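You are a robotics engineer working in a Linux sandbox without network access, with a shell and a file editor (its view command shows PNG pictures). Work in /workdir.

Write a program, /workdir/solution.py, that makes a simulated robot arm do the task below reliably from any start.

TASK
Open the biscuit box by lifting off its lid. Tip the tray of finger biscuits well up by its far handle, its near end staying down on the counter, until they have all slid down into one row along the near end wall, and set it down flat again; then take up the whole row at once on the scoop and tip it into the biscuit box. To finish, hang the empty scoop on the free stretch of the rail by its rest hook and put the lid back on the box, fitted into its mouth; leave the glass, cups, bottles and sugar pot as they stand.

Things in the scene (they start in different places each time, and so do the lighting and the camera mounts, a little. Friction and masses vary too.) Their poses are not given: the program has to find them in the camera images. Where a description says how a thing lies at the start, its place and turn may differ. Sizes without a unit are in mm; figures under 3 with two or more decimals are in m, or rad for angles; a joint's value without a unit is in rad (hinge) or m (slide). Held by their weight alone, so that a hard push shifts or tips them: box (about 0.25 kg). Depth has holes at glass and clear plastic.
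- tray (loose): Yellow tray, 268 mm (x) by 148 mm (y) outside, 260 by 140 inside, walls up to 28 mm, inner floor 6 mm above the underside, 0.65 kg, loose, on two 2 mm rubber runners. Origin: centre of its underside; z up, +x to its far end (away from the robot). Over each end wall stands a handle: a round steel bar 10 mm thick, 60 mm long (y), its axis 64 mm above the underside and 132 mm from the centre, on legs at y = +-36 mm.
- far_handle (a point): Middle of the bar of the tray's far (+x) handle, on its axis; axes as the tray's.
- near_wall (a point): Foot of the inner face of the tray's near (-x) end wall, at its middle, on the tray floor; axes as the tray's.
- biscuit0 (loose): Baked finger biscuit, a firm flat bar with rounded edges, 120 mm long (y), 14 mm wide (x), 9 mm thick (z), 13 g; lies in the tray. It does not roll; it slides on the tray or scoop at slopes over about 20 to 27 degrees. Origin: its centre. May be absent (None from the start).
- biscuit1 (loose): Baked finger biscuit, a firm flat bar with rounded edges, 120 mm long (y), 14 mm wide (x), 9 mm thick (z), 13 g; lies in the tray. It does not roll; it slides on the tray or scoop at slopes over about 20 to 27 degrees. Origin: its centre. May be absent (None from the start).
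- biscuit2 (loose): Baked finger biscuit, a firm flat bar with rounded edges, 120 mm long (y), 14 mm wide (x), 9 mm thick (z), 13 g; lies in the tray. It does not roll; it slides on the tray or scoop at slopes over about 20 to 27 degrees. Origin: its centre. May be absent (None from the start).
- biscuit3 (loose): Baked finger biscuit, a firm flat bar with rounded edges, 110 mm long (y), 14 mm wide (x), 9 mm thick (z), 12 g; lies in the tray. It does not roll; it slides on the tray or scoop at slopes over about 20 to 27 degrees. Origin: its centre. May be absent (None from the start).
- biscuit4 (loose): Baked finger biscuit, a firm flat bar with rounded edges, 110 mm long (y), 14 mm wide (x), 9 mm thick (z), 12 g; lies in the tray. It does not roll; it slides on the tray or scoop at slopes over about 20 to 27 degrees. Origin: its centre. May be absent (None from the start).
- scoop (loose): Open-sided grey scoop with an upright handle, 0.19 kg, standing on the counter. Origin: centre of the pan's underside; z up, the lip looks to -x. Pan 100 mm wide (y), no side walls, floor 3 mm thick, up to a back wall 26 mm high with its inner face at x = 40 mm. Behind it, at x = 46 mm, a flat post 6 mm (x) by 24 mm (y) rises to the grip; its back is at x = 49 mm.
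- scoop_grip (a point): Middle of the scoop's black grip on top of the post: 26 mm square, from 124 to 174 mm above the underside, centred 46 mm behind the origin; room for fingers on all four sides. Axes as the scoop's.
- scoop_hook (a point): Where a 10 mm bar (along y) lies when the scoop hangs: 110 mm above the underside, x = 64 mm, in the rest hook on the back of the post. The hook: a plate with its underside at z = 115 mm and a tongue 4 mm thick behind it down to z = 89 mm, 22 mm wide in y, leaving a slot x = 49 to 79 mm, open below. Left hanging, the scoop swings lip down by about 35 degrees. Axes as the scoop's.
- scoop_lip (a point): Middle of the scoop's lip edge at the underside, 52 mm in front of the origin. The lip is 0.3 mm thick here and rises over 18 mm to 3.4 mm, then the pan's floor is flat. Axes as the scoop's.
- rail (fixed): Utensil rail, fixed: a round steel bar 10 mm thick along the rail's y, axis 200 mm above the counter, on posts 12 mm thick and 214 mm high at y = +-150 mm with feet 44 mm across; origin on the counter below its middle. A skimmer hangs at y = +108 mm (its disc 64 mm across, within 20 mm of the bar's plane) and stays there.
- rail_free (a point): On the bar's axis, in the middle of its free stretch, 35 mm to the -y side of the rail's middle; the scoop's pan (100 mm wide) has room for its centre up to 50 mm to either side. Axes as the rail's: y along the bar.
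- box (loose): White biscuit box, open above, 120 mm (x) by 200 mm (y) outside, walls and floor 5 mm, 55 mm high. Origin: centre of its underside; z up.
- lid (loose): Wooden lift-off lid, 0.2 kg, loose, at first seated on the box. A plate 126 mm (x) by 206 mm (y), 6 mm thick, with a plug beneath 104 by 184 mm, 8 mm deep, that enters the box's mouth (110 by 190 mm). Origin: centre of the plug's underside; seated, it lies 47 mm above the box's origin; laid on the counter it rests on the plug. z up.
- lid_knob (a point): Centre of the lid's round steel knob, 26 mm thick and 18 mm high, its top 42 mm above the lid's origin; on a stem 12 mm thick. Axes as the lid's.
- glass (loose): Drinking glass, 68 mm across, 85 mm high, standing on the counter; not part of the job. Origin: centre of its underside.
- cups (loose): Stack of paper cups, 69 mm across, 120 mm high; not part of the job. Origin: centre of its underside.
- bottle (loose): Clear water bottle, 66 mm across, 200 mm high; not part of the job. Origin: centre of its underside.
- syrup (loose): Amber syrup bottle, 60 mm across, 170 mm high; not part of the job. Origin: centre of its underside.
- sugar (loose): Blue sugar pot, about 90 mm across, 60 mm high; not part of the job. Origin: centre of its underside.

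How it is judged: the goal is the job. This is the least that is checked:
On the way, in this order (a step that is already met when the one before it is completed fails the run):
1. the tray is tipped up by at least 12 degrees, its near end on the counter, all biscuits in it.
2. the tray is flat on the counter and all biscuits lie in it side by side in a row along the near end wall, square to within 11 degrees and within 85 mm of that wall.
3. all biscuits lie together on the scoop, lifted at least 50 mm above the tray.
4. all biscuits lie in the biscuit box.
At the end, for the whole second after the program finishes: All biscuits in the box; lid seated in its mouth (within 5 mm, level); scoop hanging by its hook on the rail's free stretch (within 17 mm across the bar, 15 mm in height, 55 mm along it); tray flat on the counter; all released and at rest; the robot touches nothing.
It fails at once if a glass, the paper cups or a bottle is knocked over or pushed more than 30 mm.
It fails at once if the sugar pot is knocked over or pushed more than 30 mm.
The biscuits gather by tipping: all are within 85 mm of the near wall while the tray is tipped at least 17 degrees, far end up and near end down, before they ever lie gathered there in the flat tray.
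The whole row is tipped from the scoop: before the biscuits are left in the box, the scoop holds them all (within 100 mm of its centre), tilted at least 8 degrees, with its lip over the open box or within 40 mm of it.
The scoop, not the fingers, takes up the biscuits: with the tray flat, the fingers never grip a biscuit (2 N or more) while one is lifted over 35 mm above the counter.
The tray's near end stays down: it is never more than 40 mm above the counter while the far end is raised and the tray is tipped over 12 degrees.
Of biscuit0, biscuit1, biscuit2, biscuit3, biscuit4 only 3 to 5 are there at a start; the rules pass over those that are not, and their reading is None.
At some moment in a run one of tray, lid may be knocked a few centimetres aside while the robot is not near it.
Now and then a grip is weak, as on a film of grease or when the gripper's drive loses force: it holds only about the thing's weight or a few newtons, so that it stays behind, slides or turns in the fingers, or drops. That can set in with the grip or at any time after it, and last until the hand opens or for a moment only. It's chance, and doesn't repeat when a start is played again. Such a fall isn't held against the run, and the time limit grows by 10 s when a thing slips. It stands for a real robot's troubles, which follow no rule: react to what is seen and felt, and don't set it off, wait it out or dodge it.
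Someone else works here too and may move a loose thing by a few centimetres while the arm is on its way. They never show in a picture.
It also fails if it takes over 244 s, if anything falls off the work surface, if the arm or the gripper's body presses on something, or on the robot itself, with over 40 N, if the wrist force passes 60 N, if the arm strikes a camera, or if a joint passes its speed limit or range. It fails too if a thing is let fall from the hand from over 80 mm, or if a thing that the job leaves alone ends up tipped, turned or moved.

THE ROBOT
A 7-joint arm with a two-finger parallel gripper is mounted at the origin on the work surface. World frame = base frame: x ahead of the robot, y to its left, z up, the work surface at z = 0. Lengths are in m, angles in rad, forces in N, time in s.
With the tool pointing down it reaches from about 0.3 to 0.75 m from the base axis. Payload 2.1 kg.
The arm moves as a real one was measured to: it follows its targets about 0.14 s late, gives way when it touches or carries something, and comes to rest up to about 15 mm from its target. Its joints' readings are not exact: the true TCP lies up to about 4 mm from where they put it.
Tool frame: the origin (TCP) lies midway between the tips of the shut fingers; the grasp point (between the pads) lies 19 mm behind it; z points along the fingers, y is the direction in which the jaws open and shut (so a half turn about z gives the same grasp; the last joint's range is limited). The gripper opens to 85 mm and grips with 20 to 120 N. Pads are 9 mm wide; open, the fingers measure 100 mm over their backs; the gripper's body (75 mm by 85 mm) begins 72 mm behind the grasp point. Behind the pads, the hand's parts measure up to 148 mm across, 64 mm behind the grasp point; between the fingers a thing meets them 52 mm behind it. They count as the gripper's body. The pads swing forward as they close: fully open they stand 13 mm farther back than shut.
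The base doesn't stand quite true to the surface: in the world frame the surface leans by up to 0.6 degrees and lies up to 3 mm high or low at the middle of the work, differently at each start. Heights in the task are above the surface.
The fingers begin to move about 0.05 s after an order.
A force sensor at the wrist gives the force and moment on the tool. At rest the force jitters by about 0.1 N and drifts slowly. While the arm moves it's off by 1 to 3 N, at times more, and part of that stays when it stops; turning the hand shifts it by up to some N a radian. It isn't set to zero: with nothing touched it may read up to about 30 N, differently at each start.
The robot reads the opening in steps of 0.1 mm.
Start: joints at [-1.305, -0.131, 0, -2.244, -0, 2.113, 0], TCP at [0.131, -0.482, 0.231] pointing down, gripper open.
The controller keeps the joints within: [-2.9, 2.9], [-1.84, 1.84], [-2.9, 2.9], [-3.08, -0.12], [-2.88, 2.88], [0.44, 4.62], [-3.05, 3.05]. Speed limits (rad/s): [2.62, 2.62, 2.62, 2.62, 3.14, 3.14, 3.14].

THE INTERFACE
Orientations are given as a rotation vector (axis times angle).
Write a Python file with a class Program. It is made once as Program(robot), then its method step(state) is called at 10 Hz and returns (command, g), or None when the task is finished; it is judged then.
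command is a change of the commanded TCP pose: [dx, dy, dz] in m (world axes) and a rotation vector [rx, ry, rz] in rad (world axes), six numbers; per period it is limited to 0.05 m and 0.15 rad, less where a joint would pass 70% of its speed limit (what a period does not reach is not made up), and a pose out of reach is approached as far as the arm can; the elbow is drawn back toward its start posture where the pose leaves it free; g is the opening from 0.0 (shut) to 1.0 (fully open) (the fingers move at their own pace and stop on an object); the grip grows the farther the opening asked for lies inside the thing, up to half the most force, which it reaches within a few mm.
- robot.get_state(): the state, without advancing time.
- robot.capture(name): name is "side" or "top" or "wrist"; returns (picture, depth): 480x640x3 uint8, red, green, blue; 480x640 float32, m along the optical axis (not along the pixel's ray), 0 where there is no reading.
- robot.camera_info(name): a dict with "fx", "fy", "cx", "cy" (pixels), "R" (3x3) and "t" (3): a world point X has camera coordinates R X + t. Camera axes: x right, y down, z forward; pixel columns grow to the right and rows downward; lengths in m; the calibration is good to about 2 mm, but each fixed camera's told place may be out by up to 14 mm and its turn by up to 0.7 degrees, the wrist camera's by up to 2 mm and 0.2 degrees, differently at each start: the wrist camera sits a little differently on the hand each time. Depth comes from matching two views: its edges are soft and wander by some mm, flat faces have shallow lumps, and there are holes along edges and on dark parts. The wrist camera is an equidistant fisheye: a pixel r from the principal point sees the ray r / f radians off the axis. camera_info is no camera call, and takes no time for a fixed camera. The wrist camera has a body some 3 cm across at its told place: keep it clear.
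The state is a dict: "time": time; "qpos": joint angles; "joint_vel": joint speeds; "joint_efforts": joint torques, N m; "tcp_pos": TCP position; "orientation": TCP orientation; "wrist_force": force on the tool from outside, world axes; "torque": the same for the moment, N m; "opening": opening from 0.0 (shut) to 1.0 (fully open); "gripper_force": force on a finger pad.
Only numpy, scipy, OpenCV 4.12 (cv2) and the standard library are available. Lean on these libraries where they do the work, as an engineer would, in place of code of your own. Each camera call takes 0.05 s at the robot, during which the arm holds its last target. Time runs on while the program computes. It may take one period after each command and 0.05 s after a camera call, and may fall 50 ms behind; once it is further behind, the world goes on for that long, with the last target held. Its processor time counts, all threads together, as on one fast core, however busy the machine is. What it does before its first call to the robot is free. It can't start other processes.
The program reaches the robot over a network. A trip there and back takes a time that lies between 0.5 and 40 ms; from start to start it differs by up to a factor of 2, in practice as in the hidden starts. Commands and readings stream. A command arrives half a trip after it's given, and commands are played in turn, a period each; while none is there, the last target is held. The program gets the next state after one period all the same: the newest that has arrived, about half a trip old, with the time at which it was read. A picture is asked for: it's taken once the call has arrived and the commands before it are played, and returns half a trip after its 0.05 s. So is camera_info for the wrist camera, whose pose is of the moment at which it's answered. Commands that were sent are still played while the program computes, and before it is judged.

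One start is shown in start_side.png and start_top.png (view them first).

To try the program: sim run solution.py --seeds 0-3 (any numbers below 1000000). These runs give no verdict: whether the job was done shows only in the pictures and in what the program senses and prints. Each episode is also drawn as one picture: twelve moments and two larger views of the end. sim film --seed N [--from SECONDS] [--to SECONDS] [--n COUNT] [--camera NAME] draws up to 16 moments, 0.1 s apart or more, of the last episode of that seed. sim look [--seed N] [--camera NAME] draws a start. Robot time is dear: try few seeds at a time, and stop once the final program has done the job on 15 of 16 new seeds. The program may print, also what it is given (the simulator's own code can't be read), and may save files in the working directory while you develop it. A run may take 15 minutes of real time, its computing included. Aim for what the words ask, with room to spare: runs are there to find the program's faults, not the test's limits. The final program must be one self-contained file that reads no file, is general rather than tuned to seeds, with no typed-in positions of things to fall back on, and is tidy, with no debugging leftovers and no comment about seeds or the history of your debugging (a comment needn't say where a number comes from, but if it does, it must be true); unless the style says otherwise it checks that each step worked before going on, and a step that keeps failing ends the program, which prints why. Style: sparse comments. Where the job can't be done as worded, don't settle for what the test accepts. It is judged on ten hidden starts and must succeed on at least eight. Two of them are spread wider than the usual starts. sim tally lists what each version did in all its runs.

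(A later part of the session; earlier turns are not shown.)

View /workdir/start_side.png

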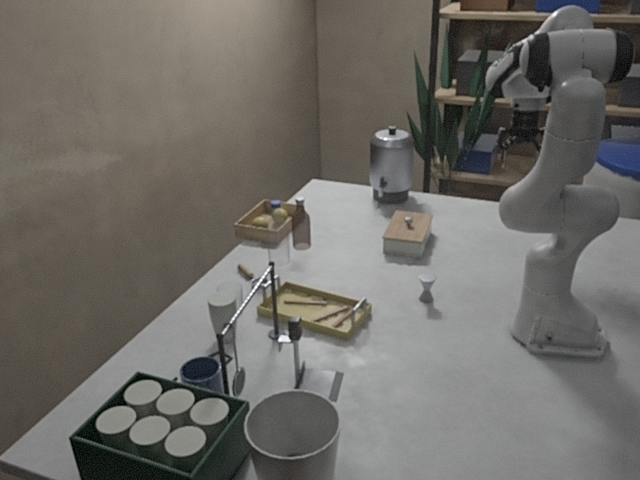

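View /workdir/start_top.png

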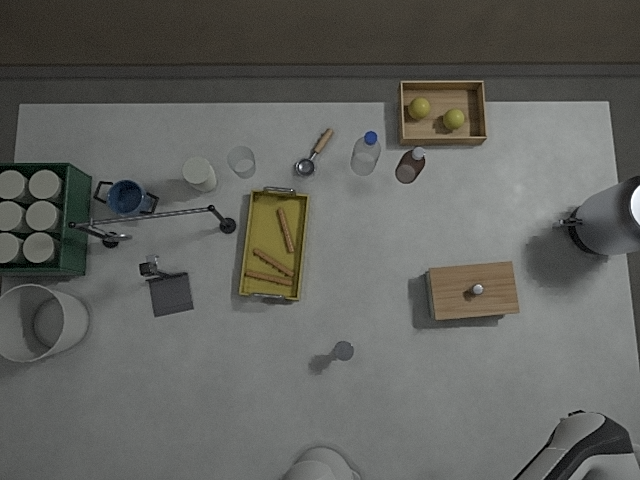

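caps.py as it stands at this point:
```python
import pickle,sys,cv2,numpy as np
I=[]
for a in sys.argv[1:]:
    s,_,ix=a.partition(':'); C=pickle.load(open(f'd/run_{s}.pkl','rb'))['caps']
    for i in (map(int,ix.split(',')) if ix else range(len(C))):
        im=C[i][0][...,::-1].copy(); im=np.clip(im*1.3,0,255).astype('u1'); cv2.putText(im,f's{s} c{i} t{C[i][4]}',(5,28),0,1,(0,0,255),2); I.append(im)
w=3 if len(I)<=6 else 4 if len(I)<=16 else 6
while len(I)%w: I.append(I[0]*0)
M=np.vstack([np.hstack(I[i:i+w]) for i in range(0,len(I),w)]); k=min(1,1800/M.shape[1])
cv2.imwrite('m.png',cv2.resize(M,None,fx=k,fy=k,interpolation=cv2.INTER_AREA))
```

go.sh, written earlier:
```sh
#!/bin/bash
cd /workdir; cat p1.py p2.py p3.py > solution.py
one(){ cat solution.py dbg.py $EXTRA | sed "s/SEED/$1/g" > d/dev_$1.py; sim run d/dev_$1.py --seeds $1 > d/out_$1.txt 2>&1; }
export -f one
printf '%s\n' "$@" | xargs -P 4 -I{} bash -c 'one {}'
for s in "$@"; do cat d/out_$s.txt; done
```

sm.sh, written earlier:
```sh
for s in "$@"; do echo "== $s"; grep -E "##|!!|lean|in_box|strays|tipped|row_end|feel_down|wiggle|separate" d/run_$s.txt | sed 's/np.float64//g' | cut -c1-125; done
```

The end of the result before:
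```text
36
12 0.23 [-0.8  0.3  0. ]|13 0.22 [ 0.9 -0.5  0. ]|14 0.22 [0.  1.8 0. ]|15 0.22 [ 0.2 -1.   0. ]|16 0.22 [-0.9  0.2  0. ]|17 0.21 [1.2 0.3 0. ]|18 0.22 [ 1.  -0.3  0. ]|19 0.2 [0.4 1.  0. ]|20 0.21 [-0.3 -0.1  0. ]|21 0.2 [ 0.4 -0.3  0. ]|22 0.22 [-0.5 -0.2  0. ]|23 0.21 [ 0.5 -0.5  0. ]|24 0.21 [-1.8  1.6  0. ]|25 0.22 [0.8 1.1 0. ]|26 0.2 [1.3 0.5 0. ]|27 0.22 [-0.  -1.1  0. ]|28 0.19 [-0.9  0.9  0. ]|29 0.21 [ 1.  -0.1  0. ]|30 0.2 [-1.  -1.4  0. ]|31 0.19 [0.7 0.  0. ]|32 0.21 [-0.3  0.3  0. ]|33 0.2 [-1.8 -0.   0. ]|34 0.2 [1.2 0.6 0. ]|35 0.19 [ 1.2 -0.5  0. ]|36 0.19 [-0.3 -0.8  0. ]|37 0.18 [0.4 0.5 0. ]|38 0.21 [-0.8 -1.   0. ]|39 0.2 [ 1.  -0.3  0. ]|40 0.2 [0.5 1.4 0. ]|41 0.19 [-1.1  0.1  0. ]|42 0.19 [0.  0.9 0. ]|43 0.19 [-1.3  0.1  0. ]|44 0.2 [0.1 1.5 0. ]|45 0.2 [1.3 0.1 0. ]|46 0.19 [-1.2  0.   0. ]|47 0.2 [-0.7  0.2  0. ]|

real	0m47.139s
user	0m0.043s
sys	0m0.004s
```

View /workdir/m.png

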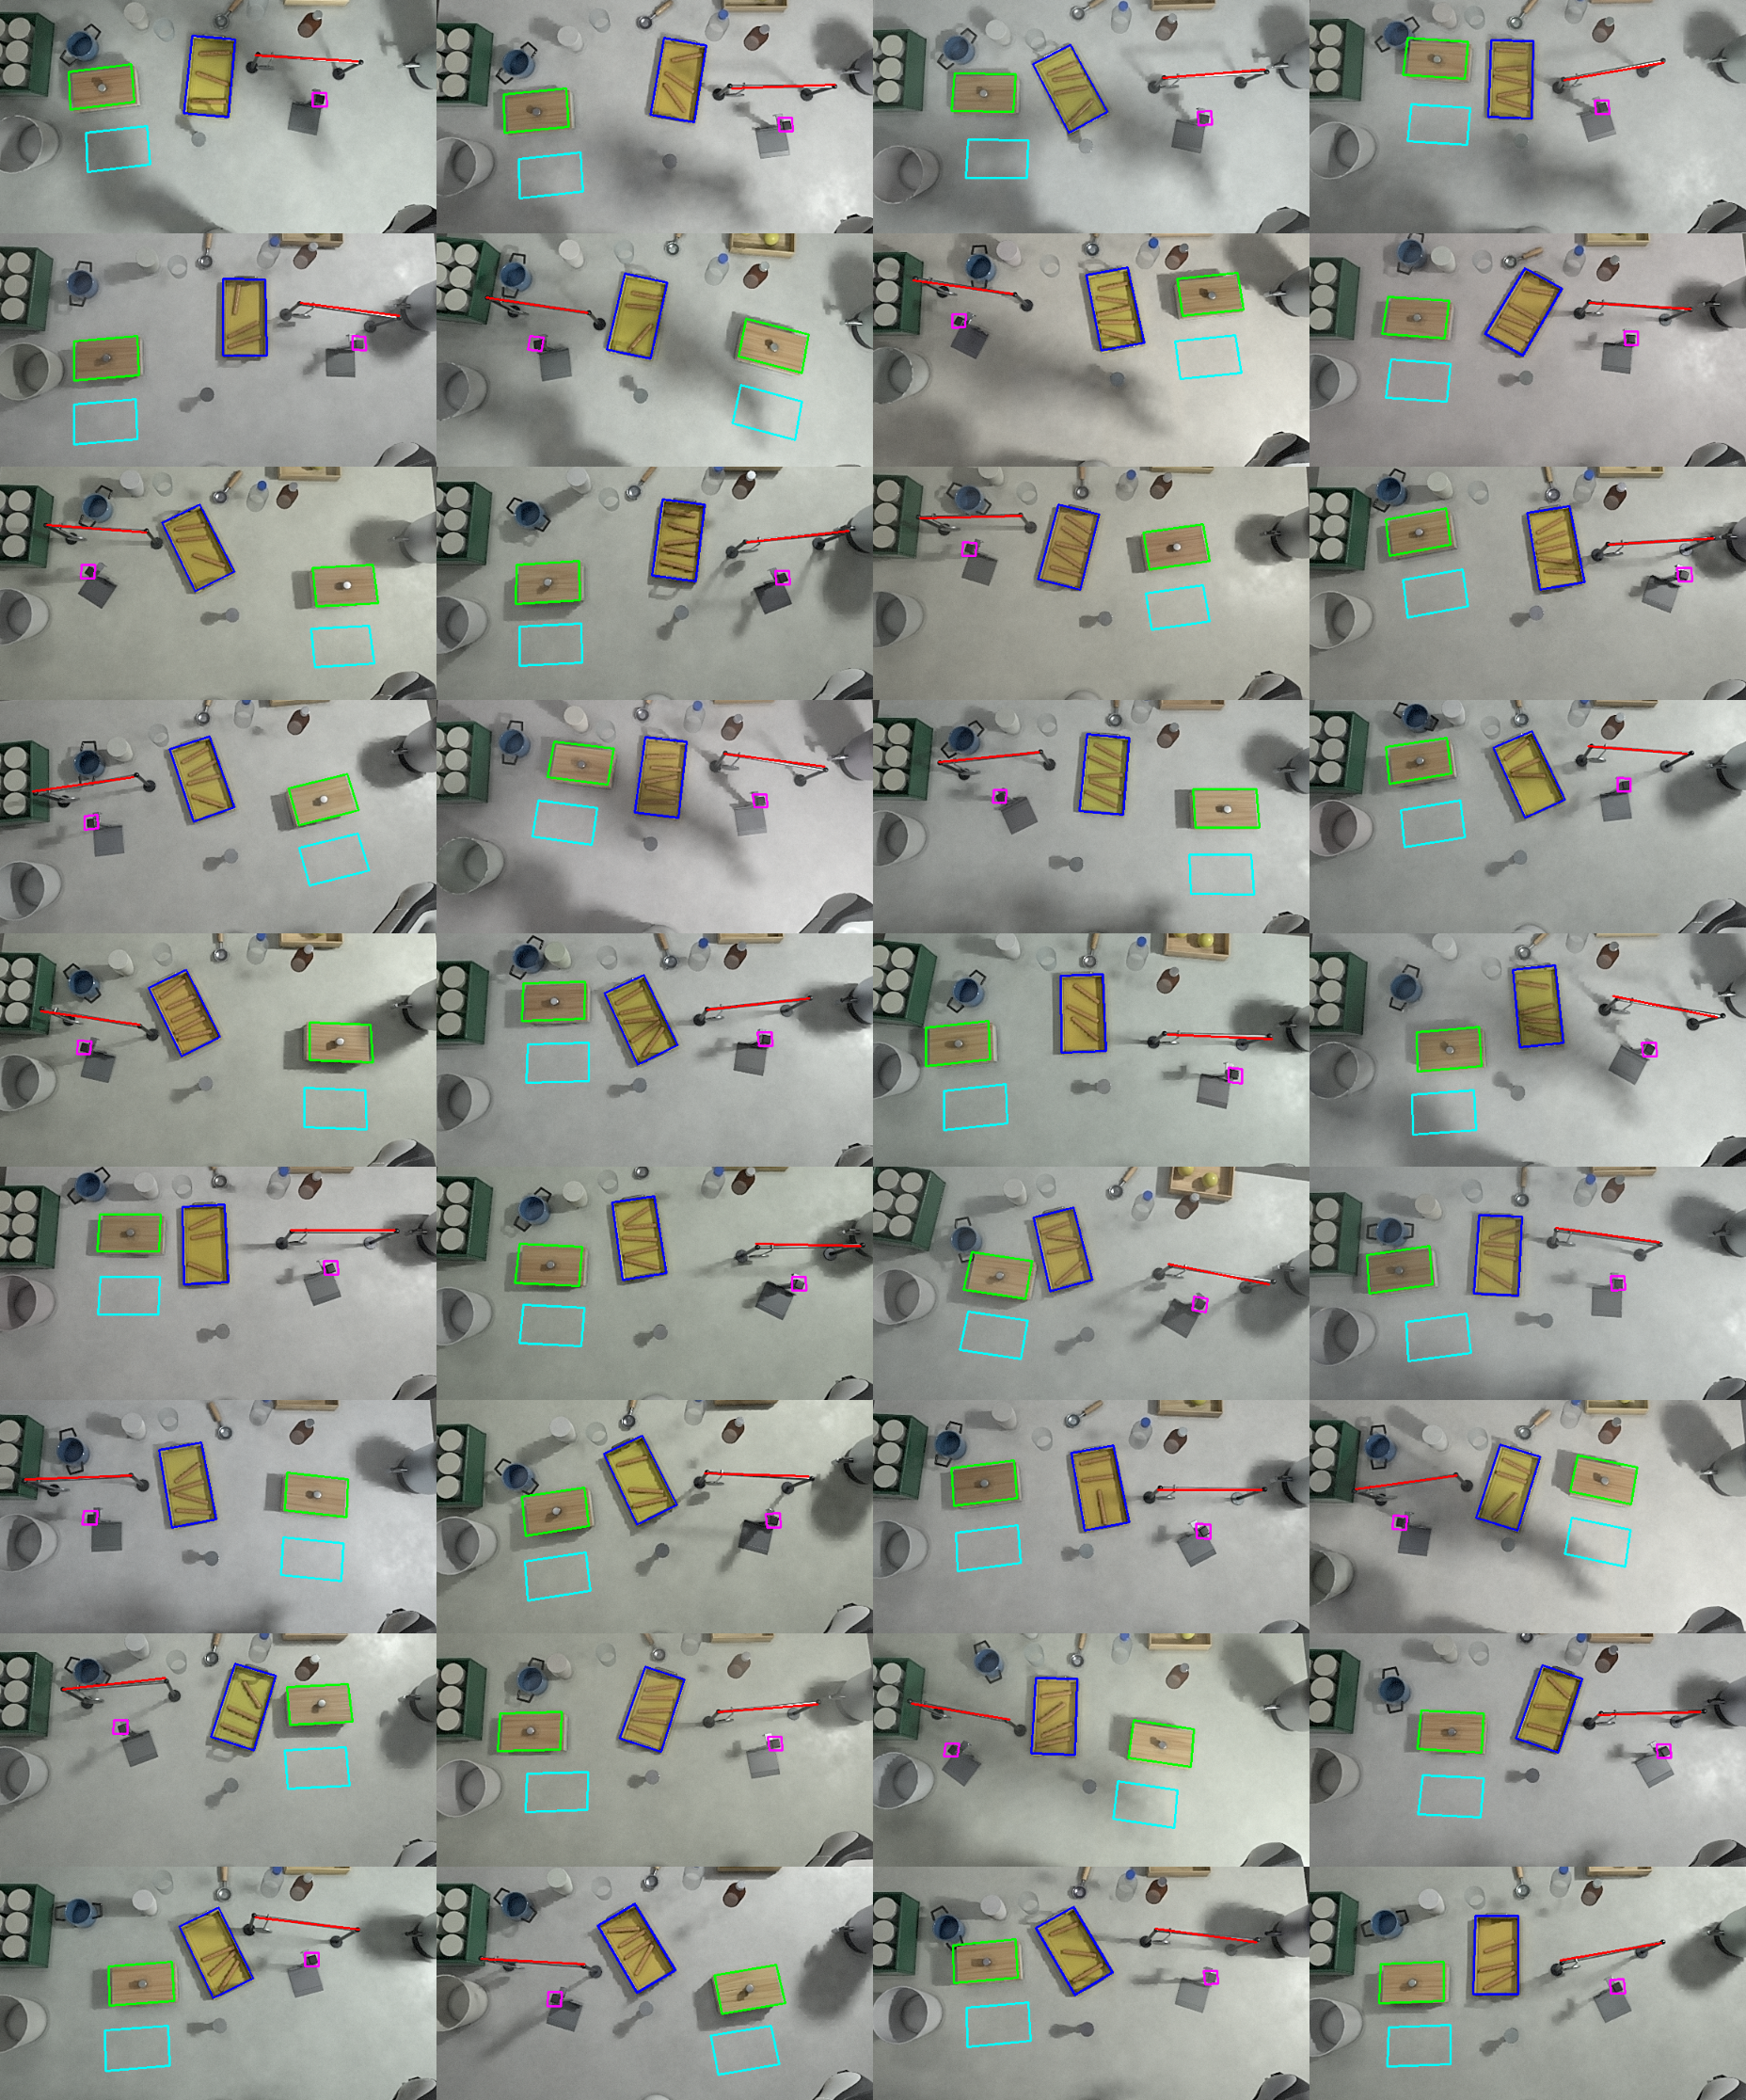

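```bash
cd /workdir; sed -i 's/^TRIES = 4/TRIES = 4/' p3.py; cat > x2.py <<'E'
TRIES=2
E
time EXTRA=x2.py ./go.sh 4 17 39 15 | grep -v -E "^1 run|drawn"; bash sm.sh 4 17 39 15; python3 caps.py 17:5,7,8,9,10 39:5,7,8,9,10 4:13,14,15,16 15:5,7
```

View /workdir/m.png

```text
seed 4: ran (119.6 s, 3.0 s of it while the program computed)
  peaks (forces smoothed over 0.04 s; joint_speed as a share of its limit): {'wrist_N': 7.11, 'joint_speed': 0.69}
  printed:
    118.1 The biscuits are in the closed box and the scoop hangs on the rail.
seed 17: ran (71.14 s, 1.97 s of it while the program computed)
  peaks (forces smoothed over 0.04 s; joint_speed as a share of its limit): {'wrist_N': 5.92, 'joint_speed': 0.4}; upsets: ['lid knocked at 36.0 s']
  printed:
    45.3 gather, try 1: the biscuits do not lie in one row at the near wall
    69.7 gather, try 2: the biscuits do not lie in one row at the near wall
    69.7 Giving up: gather keeps failing.
seed 39: ran (68.95 s, 1.97 s of it while the program computed)
  peaks (forces smoothed over 0.04 s; joint_speed as a share of its limit): {'wrist_N': 7.97, 'joint_speed': 0.4}
  printed:
    43.2 gather, try 1: the biscuits do not lie in one row at the near wall
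    67.5 gather, try 2: the biscuits do not lie in one row at the near wall
    67.5 Giving up: gather keeps failing.
seed 15: ran (117.74 s, 3.03 s of it while the program computed)
  peaks (forces smoothed over 0.04 s; joint_speed as a share of its limit): {'wrist_N': 6.1, 'joint_speed': 0.64}; upsets: ['lid knocked at 30.6 s']
  printed:
    116.3 The biscuits are in the closed box and the scoop hangs on the rail.
== 4
13.2    feel_down 3.6 w 23.0 61 F [-0.4  0.3  3.8] err [-1.5  1.1  0.  -0.   0.1 -0. ]
28.6 c7 locate_tipped_tray [514.9 -68.   97.5 -19.9 -45.7   0.1] vs [-2.  -0.8  1.3  0.  -0.1  0.2]
28.6 c7 row_end 42.0
32.7    feel_down 2.1 w 8.3 20 F [-4.3  1.6  3.7] err [ 0.6 -0.6  0.  -0.1 -0.1 -0. ]
36.3 c8 row_end 41.3
41.1 lean -20.0
54.5 c13 row_end 41.0
54.5 c13 row_end 41.0
58.6    feel_down -1.4 w 24.6 59 F [-0.2  0.5  3.9] err [-2.1  0.3  0.   0.1  0.2  0. ]
80.6 c16 biscuits_in_box [(2815.3), (27.7)]
80.6 c16 strays 0
93.0    feel_down -1.2 w 24.5 62 F [-0.5 -0.1  1.6] err [-0.6 -1.   0.  -0.1  0.2  0. ]
115.7    feel_down 0.5 w 23.1 61 F [-0.4  0.2  2.2] err [ 1.1  0.6  0.   0.2 -0.1 -0. ]
118.1 ## The biscuits are in the closed box and the scoop hangs on the rail.
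== 17
13.1 !! pinch 55.9 22.9
17.1    feel_down 4.9 w 23.1 54 F [-0.3 -0.7  3.7] err [-1.2 -1.8  0.  -0.1  0.1  0. ]
33.0 c7 locate_tipped_tray [511.1 -93.1  95.6  -1.1 -45.9   1.3] vs [-3.8 -0.6  2.1 -0.4  0.3 -0.3]
33.0 c7 row_end 134.3
35.2 c8 locate_tipped_tray [499.7 -92.4 107.1  -0.9 -53.4   1.5] vs [-2.3  0.3  2.2 -0.1 -0.2 -0.1]
35.2 c8 row_end 135.2
37.3 c9 locate_tipped_tray [484.  -91.9 116.2  -1.2 -56.1   1.7] vs [-3.4  1.   8.9 -0.1  2.1 -0. ]
37.3 c9 row_end 135.2
41.6    feel_down -0.2 w 8.1 24 F [-3.7  0.6  5.3] err [-0.1 -0.   0.  -0.  -0.  -0. ]
45.3 c10 row_end 132.6
45.3 ## gather, try 1: the biscuits do not lie in one row at the near wall
57.5 c13 locate_tipped_tray [509.7 -93.2  95.1  -1.1 -45.6   1.2] vs [-4.4 -1.1  2.1 -0.4  0.6 -0.3]
57.5 c13 row_end 134.4
59.7 c14 locate_tipped_tray [498.7 -91.8 106.7  -1.5 -53.2   1.6] vs [-2.8  0.5  2.1 -0.4 -0.1 -0.3]
59.7 c14 row_end 134.5
61.9 c15 locate_tipped_tray [483.2 -90.9 115.5  -2.  -55.9   2.3] vs [-3.9  1.6  8.5 -0.6  2.2 -0. ]
61.9 c15 row_end 134.7
66.1    feel_down 1.2 w 8.1 24 F [-3.5 -0.   5.4] err [-0.   0.2  0.  -0.  -0.1  0. ]
69.7 c16 row_end 132.6
69.7 ## gather, try 2: the biscuits do not lie in one row at the near wall
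69.7 ## Giving up: gather keeps failing.
== 39
16.4    feel_down 3.4 w 22.8 62 F [-0.3 -0.3  3.5] err [-2.4 -2.   0.  -0.2  0.3 -0. ]
30.9 c7 locate_tipped_tray [525.5 -32.2  95.5  12.  -46.2   0.9] vs [-2.6 -1.5  1.  -0.1  0.2 -0.2]
30.9 c7 row_end 148.5
33.1 c8 locate_tipped_tray [518.1 -32.2 106.7  12.1 -53.6   1. ] vs [-2.   0.2  1.3  0.1 -0.2  0.1]
33.1 c8 row_end 148.5
35.3 c9 locate_tipped_tray [509.7 -33.4 114.1  11.5 -57.9   1.6] vs [-2.4  1.   3.5 -0.2  0.5  0.1]
35.3 c9 row_end 148.4
39.6    feel_down 0.5 w 8.1 24 F [-5.6 -1.   5.5] err [ 0.6  0.4  0.  -0.  -0.1  0. ]
43.2 c10 row_end 148.5
43.2 ## gather, try 1: the biscuits do not lie in one row at the near wall
55.3 c13 locate_tipped_tray [525.  -31.5  95.3  12.  -46.1   1. ] vs [-2.5 -0.4  0.5 -0.1  0.3 -0. ]
55.3 c13 row_end 149.3
57.4 c14 locate_tipped_tray [516.2 -32.1 106.1  11.6 -53.2   1.2] vs [-3.2  1.1  1.9 -0.2  0.2 -0.1]
57.4 c14 row_end 148.5
59.6 c15 locate_tipped_tray [508.  -33.2 113.5  11.2 -57.5   1.7] vs [-3.3  1.9  3.9 -0.3  0.9  0.1]
59.6 c15 row_end 148.8
63.9    feel_down 1.4 w 8.1 24 F [-5.9 -0.9  5.7] err [ 0.8  0.3  0.  -0.  -0.1  0. ]
67.5 c16 row_end 148.8
67.5 ## gather, try 2: the biscuits do not lie in one row at the near wall
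67.5 ## Giving up: gather keeps failing.
== 15
16.5    feel_down 1.2 w 22.6 63 F [-0.7 -0.6  5.9] err [-2.5 -2.2  0.  -0.2  0.3 -0. ]
31.8 c7 locate_tipped_tray [524.1  59.8  93.7  25.5 -46.2   0.9] vs [-1.9 -1.2  0.9  0.   0.   0.1]
31.8 c7 row_end 55.2
36.2    feel_down 0.5 w 8.1 24 F [-6.3 -2.5  6.2] err [ 1.5  1.   0.   0.1 -0.2 -0. ]
39.9 c8 row_end 56.2
43.8 lean -2.0000000000000027
55.2 c13 row_end 54.7
55.2 c13 row_end 54.7
59.1    feel_down 0.1 w 24.6 59 F [-0.2  0.2  3.6] err [-0.5 -0.2  0.  -0.   0.1  0. ]
81.1 c16 biscuits_in_box [(3893.5), (20.0)]
81.1 c16 strays 0
93.3    feel_down 2.2 w 24.5 62 F [-0.8 -0.1  0.6] err [-0.8  1.6  0.   0.   0.2 -0. ]
114.3    feel_down 0.0 w 22.9 62 F [-0.3 -0.4  2.7] err [-0.   0.1  0.   0.   0.1  0. ]
116.3 ## The biscuits are in the closed box and the scoop hangs on the rail.

real	2m43.986s
user	0m0.160s
sys	0m0.058s
```

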